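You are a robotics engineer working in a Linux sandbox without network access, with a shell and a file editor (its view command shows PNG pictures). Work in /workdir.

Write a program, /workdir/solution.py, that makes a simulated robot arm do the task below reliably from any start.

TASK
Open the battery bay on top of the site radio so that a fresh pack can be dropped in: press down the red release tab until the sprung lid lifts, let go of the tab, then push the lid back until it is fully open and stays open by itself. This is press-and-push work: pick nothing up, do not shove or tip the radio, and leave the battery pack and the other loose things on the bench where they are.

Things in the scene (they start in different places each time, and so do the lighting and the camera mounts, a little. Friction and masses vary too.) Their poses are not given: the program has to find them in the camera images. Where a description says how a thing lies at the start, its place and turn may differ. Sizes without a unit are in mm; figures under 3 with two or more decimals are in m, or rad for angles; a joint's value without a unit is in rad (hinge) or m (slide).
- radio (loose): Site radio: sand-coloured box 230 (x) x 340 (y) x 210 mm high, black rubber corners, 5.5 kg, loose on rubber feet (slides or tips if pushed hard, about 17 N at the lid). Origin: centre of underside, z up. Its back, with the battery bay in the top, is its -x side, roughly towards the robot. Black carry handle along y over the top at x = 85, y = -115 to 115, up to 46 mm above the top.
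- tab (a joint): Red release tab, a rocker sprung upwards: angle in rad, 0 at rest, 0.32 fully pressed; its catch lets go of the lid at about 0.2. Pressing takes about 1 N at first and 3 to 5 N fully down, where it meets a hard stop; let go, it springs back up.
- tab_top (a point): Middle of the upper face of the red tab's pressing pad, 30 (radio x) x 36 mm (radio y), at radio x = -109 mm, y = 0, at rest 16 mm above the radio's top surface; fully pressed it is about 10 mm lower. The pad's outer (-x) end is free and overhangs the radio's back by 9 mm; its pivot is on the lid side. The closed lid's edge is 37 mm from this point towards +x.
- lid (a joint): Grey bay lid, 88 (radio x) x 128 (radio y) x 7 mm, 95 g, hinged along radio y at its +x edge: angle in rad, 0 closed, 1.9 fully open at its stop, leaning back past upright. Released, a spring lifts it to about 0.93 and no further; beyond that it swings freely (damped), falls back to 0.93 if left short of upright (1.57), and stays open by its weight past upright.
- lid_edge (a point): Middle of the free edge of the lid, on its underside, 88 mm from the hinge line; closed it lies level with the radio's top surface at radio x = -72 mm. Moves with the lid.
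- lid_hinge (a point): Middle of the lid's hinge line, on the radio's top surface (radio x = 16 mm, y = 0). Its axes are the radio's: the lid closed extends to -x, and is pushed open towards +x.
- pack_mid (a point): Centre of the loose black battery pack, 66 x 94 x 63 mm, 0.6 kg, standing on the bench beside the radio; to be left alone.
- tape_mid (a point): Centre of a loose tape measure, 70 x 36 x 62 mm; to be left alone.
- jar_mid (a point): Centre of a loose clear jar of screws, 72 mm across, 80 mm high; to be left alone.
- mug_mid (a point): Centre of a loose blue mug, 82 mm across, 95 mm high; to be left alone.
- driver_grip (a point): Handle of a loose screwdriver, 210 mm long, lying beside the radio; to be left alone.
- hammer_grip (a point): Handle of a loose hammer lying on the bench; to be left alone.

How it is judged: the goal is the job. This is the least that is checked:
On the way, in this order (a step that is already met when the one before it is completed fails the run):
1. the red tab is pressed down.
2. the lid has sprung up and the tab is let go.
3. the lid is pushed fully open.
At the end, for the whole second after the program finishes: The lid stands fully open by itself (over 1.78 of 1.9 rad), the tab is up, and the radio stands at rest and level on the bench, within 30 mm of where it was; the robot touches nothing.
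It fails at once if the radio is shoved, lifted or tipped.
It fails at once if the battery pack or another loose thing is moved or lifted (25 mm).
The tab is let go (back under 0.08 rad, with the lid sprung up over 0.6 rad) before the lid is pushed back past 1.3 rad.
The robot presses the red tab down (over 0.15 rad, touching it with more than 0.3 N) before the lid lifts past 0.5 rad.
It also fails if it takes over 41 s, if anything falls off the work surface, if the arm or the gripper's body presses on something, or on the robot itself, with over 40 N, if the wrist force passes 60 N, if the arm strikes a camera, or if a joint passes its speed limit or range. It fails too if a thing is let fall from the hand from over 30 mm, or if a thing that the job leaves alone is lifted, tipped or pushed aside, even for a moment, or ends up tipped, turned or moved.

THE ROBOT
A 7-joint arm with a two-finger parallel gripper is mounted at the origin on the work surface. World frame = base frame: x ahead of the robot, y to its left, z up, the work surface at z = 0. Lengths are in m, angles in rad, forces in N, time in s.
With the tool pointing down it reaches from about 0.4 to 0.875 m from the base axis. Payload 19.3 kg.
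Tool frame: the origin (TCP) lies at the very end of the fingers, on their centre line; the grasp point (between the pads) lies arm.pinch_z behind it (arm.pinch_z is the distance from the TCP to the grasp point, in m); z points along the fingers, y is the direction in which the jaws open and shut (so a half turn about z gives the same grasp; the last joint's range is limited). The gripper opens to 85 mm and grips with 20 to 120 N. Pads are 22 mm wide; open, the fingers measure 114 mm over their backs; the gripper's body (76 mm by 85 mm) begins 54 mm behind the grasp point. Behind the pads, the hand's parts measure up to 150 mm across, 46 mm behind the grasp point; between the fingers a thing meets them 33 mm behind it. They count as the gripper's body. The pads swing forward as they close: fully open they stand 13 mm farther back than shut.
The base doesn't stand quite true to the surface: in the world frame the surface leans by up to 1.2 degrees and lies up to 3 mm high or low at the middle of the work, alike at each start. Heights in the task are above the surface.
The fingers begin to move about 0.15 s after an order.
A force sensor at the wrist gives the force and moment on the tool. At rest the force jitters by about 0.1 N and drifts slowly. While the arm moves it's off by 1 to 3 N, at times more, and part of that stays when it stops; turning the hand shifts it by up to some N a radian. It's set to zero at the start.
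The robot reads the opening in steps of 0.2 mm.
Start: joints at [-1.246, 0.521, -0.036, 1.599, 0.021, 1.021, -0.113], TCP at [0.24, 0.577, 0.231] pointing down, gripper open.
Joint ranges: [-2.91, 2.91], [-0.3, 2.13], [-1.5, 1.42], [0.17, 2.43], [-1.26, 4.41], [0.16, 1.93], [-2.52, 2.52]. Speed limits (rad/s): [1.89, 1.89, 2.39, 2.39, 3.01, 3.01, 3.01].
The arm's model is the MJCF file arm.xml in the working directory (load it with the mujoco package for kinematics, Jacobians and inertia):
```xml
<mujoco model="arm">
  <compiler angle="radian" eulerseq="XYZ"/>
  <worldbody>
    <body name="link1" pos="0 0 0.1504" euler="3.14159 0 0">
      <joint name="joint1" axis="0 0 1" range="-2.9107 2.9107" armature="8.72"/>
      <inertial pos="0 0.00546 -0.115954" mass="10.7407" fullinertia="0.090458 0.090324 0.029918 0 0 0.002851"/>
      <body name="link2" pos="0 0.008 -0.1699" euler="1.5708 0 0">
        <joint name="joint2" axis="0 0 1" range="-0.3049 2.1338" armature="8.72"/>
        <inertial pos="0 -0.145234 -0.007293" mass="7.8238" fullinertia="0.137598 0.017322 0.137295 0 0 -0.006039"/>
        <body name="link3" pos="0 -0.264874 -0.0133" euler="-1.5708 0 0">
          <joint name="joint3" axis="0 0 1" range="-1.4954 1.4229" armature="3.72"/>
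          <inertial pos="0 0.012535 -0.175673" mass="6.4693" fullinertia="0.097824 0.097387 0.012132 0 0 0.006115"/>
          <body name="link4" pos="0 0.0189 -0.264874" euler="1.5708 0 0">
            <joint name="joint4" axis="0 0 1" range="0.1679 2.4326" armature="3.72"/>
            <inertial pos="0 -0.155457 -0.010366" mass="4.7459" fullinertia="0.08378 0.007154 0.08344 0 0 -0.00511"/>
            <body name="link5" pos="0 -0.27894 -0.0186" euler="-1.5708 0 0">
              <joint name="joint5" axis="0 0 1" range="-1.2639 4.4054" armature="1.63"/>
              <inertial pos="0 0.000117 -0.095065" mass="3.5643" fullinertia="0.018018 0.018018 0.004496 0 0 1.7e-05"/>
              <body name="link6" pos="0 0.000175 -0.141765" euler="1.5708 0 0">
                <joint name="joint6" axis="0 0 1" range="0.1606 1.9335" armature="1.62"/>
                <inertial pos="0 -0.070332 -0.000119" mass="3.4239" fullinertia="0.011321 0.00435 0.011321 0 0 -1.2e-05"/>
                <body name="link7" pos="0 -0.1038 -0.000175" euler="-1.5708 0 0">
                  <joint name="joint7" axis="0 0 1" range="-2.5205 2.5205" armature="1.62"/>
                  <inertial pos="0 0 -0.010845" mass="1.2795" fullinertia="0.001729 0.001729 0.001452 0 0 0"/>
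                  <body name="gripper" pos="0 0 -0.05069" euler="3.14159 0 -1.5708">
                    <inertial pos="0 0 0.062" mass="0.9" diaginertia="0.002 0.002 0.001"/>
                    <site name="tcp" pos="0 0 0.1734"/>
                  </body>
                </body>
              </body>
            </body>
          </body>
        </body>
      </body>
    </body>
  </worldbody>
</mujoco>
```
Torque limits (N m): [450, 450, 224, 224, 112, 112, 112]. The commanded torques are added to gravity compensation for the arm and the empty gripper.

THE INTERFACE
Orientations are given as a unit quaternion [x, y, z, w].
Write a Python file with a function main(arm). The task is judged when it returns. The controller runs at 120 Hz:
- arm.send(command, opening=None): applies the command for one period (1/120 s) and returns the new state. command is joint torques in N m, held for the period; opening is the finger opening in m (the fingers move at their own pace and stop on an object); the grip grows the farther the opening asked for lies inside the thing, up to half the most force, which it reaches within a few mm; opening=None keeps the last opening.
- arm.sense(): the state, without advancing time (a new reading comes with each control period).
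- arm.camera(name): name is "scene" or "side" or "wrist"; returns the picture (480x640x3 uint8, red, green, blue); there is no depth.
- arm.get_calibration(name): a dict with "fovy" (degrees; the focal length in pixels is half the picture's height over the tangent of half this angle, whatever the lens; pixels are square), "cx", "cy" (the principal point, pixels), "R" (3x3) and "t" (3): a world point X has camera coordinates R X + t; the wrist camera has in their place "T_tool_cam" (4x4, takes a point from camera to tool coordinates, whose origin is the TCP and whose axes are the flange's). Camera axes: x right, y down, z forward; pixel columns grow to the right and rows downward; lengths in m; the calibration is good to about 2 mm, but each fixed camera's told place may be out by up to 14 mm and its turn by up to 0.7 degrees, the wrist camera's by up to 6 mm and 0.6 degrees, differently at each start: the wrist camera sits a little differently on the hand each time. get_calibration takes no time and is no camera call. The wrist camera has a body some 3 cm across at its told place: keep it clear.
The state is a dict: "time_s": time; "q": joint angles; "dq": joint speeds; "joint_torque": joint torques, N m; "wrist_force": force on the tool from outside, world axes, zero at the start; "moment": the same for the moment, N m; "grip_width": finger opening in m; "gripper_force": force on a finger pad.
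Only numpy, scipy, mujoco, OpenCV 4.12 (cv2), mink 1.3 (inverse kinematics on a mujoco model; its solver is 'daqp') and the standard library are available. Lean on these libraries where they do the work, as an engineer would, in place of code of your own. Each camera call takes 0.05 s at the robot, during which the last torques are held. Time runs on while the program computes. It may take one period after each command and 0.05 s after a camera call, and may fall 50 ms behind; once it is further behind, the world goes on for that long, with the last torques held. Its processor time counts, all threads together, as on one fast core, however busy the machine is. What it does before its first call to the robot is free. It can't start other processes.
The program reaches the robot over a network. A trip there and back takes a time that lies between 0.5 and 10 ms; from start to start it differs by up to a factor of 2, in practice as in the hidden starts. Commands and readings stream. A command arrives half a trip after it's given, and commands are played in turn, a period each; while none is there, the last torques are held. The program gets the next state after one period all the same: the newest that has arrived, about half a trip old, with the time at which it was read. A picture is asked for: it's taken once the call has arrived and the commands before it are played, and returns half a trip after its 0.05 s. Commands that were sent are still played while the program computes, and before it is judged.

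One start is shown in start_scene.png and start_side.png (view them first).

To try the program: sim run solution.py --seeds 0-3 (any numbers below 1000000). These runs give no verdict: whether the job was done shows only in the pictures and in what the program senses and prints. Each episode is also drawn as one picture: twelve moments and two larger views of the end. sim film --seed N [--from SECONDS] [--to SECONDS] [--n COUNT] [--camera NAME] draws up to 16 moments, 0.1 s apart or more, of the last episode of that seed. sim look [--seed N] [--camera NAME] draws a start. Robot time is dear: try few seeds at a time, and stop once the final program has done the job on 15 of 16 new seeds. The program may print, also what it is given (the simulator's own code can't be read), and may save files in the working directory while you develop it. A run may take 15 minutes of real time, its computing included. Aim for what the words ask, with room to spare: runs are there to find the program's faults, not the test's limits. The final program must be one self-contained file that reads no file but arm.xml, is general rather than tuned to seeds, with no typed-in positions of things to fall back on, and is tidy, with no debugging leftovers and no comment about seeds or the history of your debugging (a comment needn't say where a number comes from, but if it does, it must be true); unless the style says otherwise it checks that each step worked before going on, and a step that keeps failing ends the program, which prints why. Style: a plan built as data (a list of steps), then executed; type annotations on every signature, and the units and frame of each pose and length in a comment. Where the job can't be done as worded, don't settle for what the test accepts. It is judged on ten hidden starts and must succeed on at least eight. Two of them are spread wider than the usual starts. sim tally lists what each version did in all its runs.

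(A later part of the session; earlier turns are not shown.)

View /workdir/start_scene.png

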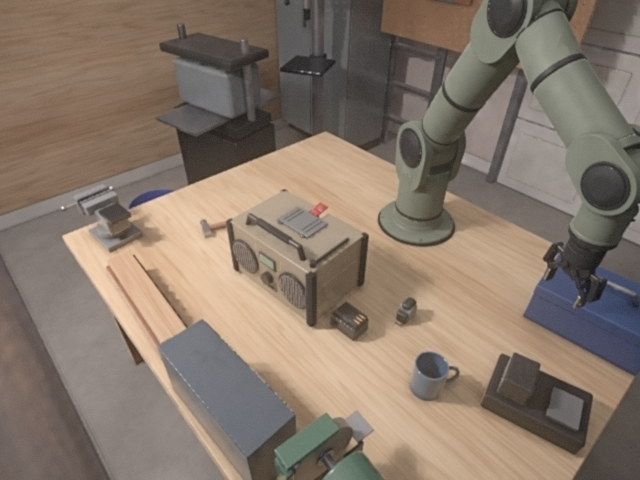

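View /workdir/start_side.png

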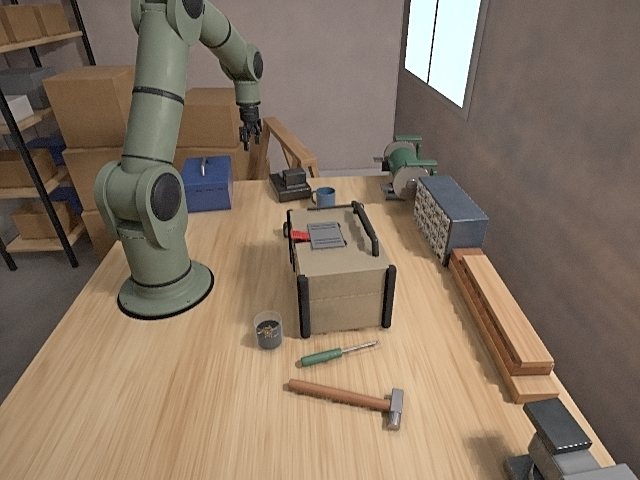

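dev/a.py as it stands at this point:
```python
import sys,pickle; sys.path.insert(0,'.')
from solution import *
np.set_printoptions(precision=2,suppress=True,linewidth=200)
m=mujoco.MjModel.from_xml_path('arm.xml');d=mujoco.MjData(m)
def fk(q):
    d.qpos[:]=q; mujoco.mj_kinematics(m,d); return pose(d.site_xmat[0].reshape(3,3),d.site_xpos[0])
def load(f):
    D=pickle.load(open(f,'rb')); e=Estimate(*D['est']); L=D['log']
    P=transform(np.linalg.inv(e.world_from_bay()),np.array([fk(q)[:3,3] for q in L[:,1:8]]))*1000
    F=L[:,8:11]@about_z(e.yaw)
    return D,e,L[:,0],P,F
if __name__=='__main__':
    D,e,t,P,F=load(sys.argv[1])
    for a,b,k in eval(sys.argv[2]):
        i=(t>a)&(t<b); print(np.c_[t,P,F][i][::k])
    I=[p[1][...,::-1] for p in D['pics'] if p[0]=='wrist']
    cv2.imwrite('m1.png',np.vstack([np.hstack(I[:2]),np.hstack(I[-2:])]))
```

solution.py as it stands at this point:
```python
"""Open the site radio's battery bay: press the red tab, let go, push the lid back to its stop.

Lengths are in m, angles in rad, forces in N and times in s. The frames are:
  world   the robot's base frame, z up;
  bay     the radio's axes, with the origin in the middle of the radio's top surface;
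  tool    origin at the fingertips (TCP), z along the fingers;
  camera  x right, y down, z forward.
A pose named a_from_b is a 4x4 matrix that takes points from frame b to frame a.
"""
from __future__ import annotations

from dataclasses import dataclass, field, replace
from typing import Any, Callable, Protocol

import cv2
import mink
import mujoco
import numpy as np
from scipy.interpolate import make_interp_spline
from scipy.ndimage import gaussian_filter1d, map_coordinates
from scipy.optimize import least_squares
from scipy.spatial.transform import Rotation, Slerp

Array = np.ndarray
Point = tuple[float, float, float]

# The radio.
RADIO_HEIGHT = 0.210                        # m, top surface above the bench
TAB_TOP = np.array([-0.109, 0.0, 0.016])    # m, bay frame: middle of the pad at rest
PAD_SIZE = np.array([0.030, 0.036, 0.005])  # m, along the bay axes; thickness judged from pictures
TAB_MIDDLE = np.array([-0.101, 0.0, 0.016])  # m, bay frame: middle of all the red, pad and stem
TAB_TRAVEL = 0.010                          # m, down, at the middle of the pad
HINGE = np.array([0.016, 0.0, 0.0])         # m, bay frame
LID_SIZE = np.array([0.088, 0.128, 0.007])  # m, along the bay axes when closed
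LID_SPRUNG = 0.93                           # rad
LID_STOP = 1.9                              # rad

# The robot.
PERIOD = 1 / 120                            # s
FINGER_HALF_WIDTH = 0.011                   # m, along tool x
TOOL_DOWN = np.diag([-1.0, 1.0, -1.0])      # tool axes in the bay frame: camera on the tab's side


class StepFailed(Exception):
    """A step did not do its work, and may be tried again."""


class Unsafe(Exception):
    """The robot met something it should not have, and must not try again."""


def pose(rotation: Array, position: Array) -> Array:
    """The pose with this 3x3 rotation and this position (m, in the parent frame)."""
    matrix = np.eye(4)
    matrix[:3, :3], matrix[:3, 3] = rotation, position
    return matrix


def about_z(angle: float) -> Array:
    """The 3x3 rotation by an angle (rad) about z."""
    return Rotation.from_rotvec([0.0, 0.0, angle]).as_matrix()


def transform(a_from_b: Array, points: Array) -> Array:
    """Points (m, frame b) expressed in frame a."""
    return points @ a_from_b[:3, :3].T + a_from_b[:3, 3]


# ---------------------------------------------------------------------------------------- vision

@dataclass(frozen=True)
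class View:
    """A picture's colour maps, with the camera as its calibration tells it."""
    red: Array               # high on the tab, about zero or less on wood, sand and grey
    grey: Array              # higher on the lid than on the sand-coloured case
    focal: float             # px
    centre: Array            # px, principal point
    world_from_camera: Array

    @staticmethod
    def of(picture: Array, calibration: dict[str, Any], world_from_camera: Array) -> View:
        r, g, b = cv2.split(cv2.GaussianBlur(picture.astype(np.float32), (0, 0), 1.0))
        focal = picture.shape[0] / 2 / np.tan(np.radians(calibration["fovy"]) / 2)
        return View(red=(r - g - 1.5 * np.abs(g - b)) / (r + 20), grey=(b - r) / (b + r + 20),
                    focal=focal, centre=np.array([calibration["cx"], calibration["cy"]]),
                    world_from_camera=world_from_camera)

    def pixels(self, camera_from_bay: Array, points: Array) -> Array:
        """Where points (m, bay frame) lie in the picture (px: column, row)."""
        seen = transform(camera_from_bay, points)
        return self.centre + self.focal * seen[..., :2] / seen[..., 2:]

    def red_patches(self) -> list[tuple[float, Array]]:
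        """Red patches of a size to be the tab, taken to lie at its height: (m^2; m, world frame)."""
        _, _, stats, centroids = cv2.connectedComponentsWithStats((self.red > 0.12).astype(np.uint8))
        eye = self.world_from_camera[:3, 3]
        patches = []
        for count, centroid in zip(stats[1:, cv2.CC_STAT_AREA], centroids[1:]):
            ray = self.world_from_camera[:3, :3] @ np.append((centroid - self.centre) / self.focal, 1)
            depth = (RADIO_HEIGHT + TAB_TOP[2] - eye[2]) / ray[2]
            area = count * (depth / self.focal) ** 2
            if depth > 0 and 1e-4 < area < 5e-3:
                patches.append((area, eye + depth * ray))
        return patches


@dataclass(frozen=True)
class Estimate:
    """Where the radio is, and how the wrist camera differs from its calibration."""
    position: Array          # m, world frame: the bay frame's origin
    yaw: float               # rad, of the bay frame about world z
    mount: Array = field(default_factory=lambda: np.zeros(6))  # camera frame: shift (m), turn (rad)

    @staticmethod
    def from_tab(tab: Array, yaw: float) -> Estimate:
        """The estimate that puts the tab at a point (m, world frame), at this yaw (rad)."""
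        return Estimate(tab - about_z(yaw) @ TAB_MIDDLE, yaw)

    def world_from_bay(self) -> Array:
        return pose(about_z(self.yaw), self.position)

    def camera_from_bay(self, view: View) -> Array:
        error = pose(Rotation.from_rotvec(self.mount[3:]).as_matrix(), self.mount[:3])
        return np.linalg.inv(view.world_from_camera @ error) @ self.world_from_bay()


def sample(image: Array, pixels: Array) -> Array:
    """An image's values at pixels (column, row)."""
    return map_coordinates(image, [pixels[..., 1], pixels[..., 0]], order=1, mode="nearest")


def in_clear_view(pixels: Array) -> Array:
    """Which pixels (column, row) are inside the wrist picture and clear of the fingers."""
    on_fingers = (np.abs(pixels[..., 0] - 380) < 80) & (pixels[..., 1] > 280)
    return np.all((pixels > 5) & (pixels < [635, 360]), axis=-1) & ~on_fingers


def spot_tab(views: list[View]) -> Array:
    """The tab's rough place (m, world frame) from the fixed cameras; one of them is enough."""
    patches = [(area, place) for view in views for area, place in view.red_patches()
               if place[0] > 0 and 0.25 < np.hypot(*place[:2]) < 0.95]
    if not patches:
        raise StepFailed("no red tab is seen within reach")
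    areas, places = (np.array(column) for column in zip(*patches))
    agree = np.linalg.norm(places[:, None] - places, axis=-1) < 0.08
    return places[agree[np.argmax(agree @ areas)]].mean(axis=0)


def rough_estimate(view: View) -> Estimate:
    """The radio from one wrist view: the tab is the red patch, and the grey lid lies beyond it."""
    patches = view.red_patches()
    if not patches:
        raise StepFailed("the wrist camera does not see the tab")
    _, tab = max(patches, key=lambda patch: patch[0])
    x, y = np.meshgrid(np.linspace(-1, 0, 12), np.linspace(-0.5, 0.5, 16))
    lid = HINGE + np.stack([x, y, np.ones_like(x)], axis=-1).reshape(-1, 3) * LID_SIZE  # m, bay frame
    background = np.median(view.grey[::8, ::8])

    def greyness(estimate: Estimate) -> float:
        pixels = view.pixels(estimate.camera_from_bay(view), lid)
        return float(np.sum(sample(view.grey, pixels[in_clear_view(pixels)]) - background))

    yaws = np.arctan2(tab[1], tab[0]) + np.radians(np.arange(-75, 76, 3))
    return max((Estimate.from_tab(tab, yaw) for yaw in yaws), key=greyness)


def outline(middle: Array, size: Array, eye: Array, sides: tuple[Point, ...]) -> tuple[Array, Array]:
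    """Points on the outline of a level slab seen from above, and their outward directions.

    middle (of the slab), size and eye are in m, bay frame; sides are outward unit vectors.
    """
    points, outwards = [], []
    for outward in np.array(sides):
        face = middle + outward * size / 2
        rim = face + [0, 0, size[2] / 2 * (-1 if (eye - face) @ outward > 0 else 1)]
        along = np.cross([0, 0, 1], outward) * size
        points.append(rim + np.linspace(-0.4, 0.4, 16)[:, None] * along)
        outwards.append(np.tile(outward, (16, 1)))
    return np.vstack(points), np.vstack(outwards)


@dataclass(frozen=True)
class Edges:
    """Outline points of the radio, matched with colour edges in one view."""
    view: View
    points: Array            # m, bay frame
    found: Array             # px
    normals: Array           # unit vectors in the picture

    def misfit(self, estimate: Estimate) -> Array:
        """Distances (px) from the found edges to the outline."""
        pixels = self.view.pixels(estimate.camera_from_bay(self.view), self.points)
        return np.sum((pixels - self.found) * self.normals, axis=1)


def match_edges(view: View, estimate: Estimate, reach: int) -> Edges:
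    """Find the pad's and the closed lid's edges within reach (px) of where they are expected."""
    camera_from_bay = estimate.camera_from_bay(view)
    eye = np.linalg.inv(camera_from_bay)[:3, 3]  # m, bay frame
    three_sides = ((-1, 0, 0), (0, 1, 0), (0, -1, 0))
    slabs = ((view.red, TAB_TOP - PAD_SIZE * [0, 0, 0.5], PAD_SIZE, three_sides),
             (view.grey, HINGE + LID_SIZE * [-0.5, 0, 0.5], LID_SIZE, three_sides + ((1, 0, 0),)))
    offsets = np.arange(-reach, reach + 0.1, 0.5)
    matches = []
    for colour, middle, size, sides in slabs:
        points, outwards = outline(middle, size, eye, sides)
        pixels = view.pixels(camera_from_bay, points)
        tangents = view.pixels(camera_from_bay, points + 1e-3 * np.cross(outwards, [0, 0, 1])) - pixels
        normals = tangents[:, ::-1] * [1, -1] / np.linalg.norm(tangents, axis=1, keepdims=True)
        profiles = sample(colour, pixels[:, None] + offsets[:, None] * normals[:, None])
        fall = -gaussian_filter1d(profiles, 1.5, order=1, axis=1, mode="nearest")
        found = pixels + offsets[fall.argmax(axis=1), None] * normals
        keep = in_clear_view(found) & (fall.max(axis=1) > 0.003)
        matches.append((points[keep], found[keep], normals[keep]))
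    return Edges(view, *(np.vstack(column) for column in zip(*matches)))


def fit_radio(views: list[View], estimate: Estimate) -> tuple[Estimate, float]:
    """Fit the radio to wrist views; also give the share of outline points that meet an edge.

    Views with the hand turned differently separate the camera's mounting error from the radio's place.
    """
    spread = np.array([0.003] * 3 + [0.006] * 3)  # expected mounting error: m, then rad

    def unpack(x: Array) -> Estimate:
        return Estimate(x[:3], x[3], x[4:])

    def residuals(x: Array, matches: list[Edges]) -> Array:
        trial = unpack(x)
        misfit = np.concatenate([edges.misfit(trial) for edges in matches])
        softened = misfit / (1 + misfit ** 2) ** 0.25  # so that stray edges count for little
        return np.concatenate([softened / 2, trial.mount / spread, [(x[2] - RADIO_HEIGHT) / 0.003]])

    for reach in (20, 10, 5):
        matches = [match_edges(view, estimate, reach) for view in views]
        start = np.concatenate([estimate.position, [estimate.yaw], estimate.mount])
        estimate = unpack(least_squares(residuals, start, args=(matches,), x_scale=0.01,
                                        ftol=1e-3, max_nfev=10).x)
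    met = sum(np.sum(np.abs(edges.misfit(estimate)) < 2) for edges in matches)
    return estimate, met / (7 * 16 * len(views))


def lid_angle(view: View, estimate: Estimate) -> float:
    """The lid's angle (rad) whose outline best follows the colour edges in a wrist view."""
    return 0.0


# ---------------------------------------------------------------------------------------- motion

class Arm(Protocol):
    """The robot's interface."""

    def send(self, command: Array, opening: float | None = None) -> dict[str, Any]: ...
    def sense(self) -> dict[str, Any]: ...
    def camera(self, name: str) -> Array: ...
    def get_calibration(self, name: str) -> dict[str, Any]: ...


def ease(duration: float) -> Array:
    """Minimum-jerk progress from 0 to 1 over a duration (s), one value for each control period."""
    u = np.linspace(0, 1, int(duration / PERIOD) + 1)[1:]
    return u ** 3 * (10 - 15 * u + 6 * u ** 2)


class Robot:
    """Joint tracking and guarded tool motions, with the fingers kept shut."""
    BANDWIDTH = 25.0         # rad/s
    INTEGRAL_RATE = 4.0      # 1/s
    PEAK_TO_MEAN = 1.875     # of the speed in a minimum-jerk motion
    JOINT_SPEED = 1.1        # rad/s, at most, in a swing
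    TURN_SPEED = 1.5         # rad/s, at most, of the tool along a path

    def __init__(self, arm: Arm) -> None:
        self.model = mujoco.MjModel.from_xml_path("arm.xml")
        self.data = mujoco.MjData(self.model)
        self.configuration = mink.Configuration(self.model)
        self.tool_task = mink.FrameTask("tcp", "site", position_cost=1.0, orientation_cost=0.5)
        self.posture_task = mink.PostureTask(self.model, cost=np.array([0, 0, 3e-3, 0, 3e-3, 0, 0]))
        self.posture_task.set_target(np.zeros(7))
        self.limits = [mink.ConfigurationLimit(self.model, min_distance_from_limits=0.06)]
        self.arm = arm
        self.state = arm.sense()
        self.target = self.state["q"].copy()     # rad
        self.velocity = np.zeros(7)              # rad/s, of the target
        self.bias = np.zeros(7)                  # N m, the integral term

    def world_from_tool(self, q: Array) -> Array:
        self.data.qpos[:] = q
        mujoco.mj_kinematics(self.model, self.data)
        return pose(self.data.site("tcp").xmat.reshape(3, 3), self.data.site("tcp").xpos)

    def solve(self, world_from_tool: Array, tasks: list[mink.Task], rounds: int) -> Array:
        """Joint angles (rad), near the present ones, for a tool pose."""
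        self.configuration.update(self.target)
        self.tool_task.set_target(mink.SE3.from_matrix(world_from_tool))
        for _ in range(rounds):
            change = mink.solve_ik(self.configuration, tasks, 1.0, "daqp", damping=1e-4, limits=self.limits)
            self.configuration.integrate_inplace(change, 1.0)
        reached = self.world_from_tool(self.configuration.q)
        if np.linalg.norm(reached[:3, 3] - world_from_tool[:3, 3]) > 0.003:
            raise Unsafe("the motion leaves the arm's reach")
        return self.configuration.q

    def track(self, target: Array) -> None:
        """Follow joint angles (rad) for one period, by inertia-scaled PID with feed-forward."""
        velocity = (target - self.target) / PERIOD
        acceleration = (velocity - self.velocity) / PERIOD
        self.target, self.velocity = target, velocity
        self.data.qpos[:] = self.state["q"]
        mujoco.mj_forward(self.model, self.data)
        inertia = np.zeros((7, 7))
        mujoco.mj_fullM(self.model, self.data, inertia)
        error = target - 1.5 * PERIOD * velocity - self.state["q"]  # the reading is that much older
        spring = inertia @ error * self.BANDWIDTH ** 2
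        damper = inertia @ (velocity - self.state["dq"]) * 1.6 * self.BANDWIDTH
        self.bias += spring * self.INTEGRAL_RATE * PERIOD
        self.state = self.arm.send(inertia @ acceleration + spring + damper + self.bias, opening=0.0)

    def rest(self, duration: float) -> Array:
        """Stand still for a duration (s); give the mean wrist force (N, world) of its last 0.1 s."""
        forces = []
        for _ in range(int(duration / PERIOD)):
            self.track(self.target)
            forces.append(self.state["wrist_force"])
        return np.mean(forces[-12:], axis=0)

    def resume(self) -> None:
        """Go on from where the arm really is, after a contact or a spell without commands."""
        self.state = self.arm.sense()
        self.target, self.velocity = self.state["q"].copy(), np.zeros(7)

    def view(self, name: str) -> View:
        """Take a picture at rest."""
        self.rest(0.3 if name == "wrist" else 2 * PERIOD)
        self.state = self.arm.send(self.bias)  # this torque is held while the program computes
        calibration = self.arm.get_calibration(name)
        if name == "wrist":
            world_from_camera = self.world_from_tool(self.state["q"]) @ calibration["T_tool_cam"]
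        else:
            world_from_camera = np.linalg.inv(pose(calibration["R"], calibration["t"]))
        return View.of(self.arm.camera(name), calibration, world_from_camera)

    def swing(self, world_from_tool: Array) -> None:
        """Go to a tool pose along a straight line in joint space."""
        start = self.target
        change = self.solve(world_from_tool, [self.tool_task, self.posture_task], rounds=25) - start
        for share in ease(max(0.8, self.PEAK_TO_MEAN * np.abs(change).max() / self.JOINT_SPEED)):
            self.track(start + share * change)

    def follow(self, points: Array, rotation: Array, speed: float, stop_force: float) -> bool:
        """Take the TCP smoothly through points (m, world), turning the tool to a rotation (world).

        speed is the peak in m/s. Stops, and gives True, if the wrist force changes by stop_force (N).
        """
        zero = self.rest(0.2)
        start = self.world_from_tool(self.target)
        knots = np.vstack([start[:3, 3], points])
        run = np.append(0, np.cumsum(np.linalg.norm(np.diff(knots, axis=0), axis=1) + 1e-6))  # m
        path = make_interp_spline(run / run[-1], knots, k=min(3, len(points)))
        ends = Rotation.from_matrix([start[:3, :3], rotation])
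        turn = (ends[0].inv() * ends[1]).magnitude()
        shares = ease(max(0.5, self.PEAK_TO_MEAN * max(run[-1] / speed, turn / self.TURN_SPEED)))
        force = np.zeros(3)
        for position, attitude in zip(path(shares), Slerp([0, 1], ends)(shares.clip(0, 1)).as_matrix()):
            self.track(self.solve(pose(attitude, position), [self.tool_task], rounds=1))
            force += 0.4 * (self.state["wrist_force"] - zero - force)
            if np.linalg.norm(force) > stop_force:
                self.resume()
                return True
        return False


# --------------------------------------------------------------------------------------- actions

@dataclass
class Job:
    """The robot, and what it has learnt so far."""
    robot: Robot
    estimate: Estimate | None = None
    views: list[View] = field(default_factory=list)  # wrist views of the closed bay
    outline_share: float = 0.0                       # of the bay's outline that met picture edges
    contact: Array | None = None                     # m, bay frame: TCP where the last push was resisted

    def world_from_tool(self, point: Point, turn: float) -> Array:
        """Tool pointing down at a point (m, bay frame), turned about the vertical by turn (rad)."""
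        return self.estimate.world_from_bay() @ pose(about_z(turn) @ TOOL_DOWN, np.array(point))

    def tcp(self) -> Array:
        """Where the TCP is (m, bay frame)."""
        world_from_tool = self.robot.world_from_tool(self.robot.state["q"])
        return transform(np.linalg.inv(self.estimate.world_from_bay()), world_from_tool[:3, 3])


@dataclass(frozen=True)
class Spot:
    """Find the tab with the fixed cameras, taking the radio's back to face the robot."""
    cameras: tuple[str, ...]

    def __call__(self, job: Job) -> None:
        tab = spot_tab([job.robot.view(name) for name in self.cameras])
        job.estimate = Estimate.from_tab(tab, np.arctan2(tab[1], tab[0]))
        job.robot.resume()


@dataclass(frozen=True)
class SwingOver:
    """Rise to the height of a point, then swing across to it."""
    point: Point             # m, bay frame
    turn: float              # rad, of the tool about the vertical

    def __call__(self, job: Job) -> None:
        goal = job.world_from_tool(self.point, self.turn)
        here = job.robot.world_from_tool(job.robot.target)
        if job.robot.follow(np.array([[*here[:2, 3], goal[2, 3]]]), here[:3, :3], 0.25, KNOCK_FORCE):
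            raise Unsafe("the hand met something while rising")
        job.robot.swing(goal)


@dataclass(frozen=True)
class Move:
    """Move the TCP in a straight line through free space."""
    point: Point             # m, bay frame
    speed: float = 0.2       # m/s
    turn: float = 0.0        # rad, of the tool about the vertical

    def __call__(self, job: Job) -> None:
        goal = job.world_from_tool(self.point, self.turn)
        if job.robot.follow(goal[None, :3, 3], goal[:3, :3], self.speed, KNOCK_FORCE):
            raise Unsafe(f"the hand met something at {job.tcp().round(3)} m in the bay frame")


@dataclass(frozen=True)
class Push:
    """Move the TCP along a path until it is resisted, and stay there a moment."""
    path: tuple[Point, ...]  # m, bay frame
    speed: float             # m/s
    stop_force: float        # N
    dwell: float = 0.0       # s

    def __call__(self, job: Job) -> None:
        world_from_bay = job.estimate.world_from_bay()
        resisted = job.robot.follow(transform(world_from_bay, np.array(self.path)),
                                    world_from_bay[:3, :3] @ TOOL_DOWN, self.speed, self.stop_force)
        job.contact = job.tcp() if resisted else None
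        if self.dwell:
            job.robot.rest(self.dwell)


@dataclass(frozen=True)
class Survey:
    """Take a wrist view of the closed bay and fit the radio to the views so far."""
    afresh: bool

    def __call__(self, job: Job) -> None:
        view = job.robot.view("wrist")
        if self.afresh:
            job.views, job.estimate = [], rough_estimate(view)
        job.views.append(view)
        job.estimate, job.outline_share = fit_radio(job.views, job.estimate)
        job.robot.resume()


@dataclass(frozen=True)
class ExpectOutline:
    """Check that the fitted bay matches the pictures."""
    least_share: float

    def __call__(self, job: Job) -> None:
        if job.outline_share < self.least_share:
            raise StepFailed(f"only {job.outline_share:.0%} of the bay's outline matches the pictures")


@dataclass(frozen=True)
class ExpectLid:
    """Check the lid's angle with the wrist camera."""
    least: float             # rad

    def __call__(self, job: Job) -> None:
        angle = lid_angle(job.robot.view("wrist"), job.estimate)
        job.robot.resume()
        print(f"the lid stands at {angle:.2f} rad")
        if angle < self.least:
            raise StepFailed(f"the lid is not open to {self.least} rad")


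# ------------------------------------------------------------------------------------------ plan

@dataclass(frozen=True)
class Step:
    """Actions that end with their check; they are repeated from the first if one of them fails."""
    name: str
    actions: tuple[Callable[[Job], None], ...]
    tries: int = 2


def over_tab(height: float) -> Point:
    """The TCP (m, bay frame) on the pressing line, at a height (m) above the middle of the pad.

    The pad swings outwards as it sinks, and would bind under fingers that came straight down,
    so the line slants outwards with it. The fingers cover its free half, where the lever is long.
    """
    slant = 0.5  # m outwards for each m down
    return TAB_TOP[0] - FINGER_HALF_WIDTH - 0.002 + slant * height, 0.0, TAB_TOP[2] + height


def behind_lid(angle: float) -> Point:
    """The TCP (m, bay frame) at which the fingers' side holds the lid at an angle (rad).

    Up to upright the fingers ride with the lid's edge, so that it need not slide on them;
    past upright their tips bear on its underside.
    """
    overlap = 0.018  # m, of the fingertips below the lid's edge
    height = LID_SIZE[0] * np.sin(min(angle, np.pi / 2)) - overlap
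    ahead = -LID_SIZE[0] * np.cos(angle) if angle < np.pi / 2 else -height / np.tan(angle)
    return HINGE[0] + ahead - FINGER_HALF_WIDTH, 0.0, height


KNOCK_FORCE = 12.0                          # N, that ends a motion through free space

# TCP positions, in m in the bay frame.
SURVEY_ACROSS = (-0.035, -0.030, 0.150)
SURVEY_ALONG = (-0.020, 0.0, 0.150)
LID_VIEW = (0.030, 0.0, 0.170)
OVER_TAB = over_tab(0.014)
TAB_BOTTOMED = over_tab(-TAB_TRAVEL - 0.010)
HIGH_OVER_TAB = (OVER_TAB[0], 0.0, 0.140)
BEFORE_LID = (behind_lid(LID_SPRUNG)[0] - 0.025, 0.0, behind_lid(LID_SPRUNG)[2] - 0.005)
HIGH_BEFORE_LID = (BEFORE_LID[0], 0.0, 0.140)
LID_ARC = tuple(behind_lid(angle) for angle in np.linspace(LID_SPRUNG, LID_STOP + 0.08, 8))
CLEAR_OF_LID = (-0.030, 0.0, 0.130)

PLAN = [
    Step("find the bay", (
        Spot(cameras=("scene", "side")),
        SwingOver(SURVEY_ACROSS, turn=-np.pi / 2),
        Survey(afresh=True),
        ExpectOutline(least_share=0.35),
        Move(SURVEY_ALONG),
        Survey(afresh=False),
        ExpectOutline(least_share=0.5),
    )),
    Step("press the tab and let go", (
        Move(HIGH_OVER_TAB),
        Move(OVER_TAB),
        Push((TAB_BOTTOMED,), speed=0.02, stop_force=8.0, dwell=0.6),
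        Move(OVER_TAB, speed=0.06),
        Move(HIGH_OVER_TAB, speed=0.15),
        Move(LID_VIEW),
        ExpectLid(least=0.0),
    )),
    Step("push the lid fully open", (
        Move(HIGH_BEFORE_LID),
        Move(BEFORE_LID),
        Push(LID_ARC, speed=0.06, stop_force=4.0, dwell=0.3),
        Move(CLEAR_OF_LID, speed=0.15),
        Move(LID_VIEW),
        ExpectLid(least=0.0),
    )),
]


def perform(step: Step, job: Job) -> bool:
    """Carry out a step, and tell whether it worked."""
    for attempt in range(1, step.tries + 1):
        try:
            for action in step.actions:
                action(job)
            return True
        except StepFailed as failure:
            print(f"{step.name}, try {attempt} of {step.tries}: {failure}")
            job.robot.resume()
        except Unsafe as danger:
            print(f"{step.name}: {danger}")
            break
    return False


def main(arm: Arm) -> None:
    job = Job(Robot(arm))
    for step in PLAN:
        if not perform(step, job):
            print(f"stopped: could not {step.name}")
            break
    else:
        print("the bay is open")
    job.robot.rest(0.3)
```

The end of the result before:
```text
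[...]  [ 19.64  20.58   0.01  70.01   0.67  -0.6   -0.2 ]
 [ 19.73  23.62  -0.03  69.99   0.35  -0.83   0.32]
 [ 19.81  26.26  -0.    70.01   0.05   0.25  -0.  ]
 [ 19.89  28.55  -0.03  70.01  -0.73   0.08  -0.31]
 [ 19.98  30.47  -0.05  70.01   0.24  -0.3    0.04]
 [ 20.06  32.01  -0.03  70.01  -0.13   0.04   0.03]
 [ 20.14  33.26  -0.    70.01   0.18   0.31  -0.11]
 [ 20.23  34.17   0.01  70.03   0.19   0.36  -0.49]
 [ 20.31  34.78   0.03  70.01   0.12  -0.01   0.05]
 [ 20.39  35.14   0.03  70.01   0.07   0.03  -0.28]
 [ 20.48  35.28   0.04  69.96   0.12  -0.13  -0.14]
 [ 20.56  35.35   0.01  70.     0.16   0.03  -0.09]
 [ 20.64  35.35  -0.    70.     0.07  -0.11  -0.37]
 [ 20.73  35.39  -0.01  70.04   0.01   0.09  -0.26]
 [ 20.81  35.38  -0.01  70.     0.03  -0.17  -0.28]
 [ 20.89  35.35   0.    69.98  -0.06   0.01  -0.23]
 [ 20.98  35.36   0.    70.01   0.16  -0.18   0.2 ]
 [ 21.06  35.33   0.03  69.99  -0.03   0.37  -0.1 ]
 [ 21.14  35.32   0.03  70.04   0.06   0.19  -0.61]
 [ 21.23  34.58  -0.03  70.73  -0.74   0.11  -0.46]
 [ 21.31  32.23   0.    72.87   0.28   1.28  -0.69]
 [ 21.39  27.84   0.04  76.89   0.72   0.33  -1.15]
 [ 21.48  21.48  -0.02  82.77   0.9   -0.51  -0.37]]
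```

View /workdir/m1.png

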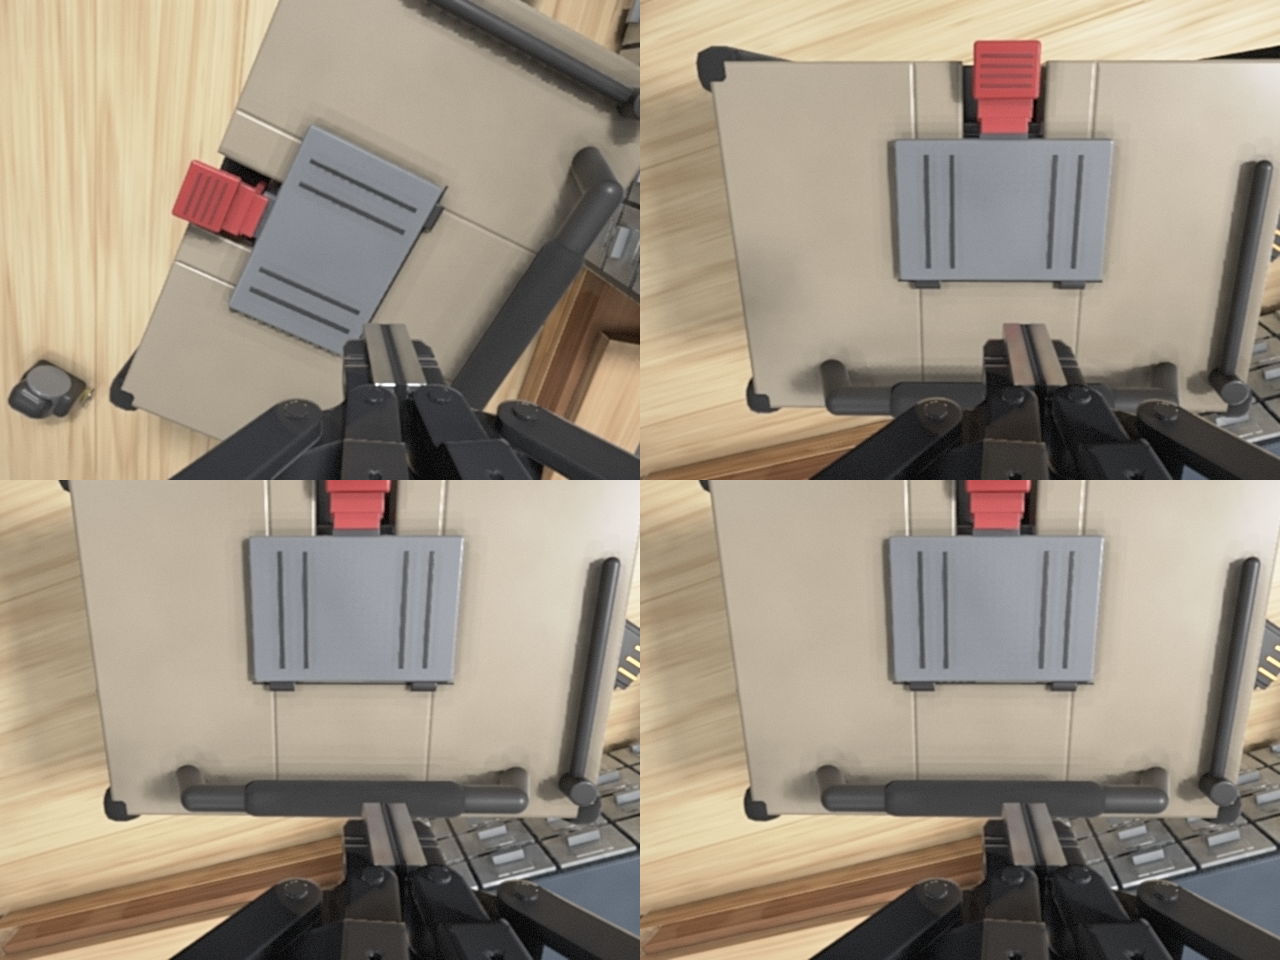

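```bash
cd /workdir; python - <<'E'
s=open('solution.py').read()
s=s.replace("slant = 0.5 ","slant = 1.0 ").replace("FINGER_HALF_WIDTH - 0.002 +","FINGER_HALF_WIDTH - 0.001 +").replace("speed=0.02, stop_force=8.0","speed=0.03, stop_force=9.0")
open('solution.py','w').write(s)
E
cat solution.py dev/rec_tail.py > dev/rec.py; sim run dev/rec.py --seeds 2;python dev/a.py $(ls -t dev/r_*|head -1) "[(8.8,11.0,5),(17,21.,10)]"
```

View /workdir/m1.png

```text
seed 2: ran (22.97 s)
  peaks (forces smoothed over 0.04 s; joint_speed as a share of its limit): {'wrist_N': 9.62, 'joint_speed': 0.58}
  printed:
    t=3.4 survey [0.672  0.0342 0.2106] -0.309 [ 0.     -0.0002  0.0006 -0.0002 -0.0008 -0.0003] 0.74
    t=5.4 survey [0.6699 0.0395 0.2108] -0.307 [-0.0008 -0.0044 -0.0006  0.0035 -0.0031 -0.0013] 0.74
    t=10.4 push [-0.1318  0.0001  0.005 ] [-0.1317  0.0001  0.0051] [ 2.2 -1.5  8.8]
    the lid stands at 0.00 rad
    t=18.9 push [-0.055   0.      0.0487] [-0.0552  0.      0.0486] [-0.3  0.2  0.1]
    the lid stands at 0.00 rad
    the bay is open
    dev/r_0.670_0.040.pkl
seed 2 drawn, picture: /workdir/pics/film_6_2.png
1 run
[[   8.81 -113.38    0.01   23.63    0.73   -0.59    0.23]
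 [   8.85 -114.07    0.     22.93    0.     -0.23    0.3 ]
 [   8.89 -114.78   -0.     22.22    0.18   -0.01    0.29]
 [   8.93 -115.55    0.02   21.47   -0.01    0.22   -0.31]
 [   8.97 -116.24    0.01   20.75    0.97   -0.11    0.7 ]
 [   9.02 -116.98   -0.     19.98    0.28   -0.32    0.88]
 [   9.06 -117.76    0.02   19.18    0.92   -0.22    1.08]
 [   9.1  -118.58    0.01   18.36    0.82   -0.37    0.92]
 [   9.14 -119.43   -0.     17.5     1.33   -0.67    0.42]
 [   9.18 -120.29   -0.     16.62    1.36   -0.03    0.05]
 [   9.22 -121.18   -0.     15.74    1.7    -0.09   -0.3 ]
 [   9.27 -122.06    0.02   14.87    1.3    -0.14    0.31]
 [   9.31 -122.95    0.02   14.01    1.47    0.06    1.36]
 [   9.35 -123.83    0.02   13.14    1.51    0.32    1.84]
 [   9.39 -124.68    0.02   12.28    1.52   -0.28    1.83]
 [   9.43 -125.57    0.03   11.39    1.73    0.6     1.81]
 [   9.47 -126.48    0.04   10.49    1.65    0.21    1.38]
 [   9.52 -127.37    0.03    9.61    0.94   -0.61    1.03]
 [   9.56 -128.23    0.03    8.76    1.54   -0.21    1.67]
 [   9.6  -129.07    0.03    7.92    1.77   -0.68    1.28]
 [   9.64 -129.93    0.04    7.07    2.04   -0.66    1.67]
 [   9.68 -130.75    0.04    6.26    1.81   -0.06    1.49]
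 [   9.72 -131.45    0.04    5.51    4.25   -0.49    5.1 ]
 [   9.77 -131.85    0.09    4.95    4.09   -0.96    7.84]
 [   9.81 -131.57    0.15    5.1     0.53   -1.11    9.41]
 [   9.85 -131.56    0.12    5.29    0.64   -0.83    7.99]
 [   9.89 -131.59    0.1     5.33    1.51   -0.41    7.12]
 [   9.93 -131.58    0.07    5.29    1.5    -0.58    7.26]
 [   9.97 -131.6     0.1     5.26    1.44   -0.68    7.69]
 [  10.02 -131.61    0.11    5.22    1.39   -0.69    7.92]
 [  10.06 -131.61    0.1     5.21    1.58   -0.52    8.41]
 [  10.1  -131.61    0.1     5.21    1.51   -0.51    8.18]
 [  10.14 -131.63    0.1     5.19    1.75   -0.55    8.22]
 [  10.18 -131.65    0.1     5.16    2.09   -0.99    8.36]
 [  10.22 -131.64    0.11    5.15    1.95   -0.72    8.45]
 [  10.27 -131.66    0.12    5.14    2.15   -0.84    8.47]
 [  10.31 -131.66    0.1     5.13    2.23   -0.72    8.62]
 [  10.35 -131.67    0.11    5.13    2.08   -0.71    8.48]
 [  10.39 -131.67    0.11    5.11    2.22   -0.46    8.95]
 [  10.43 -131.69    0.09    5.08    2.26   -0.42    9.16]
 [  10.47 -131.68    0.09    5.09    2.42   -0.75    8.69]
 [  10.52 -131.68    0.11    5.08    2.42   -0.71    8.9 ]
 [  10.56 -131.69    0.09    5.06    2.41   -0.62    9.11]
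 [  10.6  -131.69    0.1     5.08    2.34   -0.8     8.97]
 [  10.64 -131.63    0.09    5.17    1.77   -0.48    8.15]
 [  10.68 -131.53    0.07    5.34    0.39   -0.02    7.03]
 [  10.72 -131.38    0.05    5.6    -1.32    0.52    5.21]
 [  10.77 -131.15    0.03    6.01   -3.38    0.06    2.66]
 [  10.81 -130.72    0.      6.64   -6.5     0.42    4.04]
 [  10.85 -130.06   -0.      7.54   -8.38   -0.57    5.02]
 [  10.89 -128.98   -0.02    8.74   -7.29    0.07    5.79]
 [  10.93 -127.48   -0.05   10.15   -6.91   -0.29    5.14]
 [  10.97 -125.75   -0.05   11.73   -6.31    0.31    5.54]]
[[ 17.01 -72.57   0.02  78.52   2.01   0.18  -0.88]
 [ 17.09 -72.6    0.04  64.54  -0.09   1.4   -0.98]
 [ 17.18 -72.6   -0.03  54.49  -0.88  -1.32  -1.6 ]
 [ 17.26 -72.62  -0.02  49.14   0.09   0.37  -1.22]
 [ 17.34 -72.63  -0.04  47.62  -0.07   0.33  -0.21]
 [ 17.43 -72.63   0.01  47.38  -0.09  -0.07  -0.21]
 [ 17.51 -72.64   0.02  47.35   0.18  -0.    -0.34]
 [ 17.59 -72.62   0.01  47.41   0.49   0.2   -0.01]
 [ 17.68 -72.57  -0.03  47.44  -0.02   0.06  -0.13]
 [ 17.76 -72.39  -0.01  47.45   0.21  -0.12  -0.23]
 [ 17.84 -72.    -0.01  47.36  -0.19   0.07   0.17]
 [ 17.93 -71.32   0.02  47.2   -0.35  -0.21  -0.  ]
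 [ 18.01 -70.32  -0.    47.    -0.09  -0.42   0.28]
 [ 18.09 -69.01   0.03  46.76   0.17   0.1    0.08]
 [ 18.18 -67.34   0.01  46.56   0.66  -0.21   0.12]
 [ 18.26 -65.34   0.01  46.48   0.17   0.5    0.64]
 [ 18.34 -63.01  -0.04  46.57   0.83  -0.17  -0.32]
 [ 18.43 -60.42   0.02  46.98  -0.23   0.2    0.67]
 [ 18.51 -57.62   0.    47.66   0.27   1.13  -0.9 ]
 [ 18.59 -54.76   0.05  48.82  -0.34   0.43   4.64]
 [ 18.68 -54.93   0.02  48.77  -0.4   -0.17   0.62]
 [ 18.76 -55.21   0.05  48.62  -0.76  -0.     0.16]
 [ 18.84 -55.16   0.04  48.62  -0.16   0.06   0.22]
 [ 18.93 -55.14   0.02  48.62  -0.44   0.07  -0.11]
 [ 19.01 -55.11   0.04  48.64  -0.7    0.16   0.05]
 [ 19.09 -55.06   0.03  48.68  -0.65  -0.02   0.19]
 [ 19.18 -54.92   0.04  49.11  -0.62   0.4   -0.78]
 [ 19.26 -54.18   0.    51.41  -0.51  -0.73  -0.78]
 [ 19.34 -52.63  -0.    56.39  -0.65  -0.46  -0.92]
 [ 19.43 -50.26   0.02  64.12  -0.66   0.08  -2.61]
 [ 19.51 -47.18   0.01  74.14   0.41  -0.86  -1.73]
 [ 19.59 -43.6    0.01  85.66   0.07  -0.53  -1.2 ]
 [ 19.68 -39.93   0.05  97.53   0.81  -0.51   0.49]
 [ 19.76 -36.55   0.04 108.62   0.28  -0.48   0.93]
 [ 19.84 -33.72   0.01 117.88   0.16  -1.21   0.81]
 [ 19.93 -31.68  -0.01 124.56  -0.65   0.08   0.33]
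 [ 20.01 -30.5   -0.02 128.45   0.2   -0.88   0.64]
 [ 20.09 -30.05  -0.02 129.88  -0.1   -0.14   0.34]
 [ 20.18 -29.98  -0.02 130.09  -0.04  -0.24  -0.21]
 [ 20.26 -29.96  -0.02 130.13  -0.19  -0.4   -0.19]
 [ 20.34 -29.97  -0.   130.11  -0.01  -0.53  -0.3 ]
 [ 20.43 -29.07   0.01 130.69  -1.54  -0.33  -0.69]
 [ 20.51 -24.04   0.01 134.03  -2.93  -0.22  -1.48]
 [ 20.59 -14.28   0.02 140.48  -1.     0.88  -1.45]
 [ 20.68  -1.36   0.06 149.06  -0.2    1.39  -0.3 ]
 [ 20.76  11.87   0.07 157.89   1.18   1.64   1.36]
 [ 20.84  22.37   0.03 164.89   0.96  -0.46   0.91]
 [ 20.93  28.23  -0.05 168.83   1.11  -0.03   1.83]]
```

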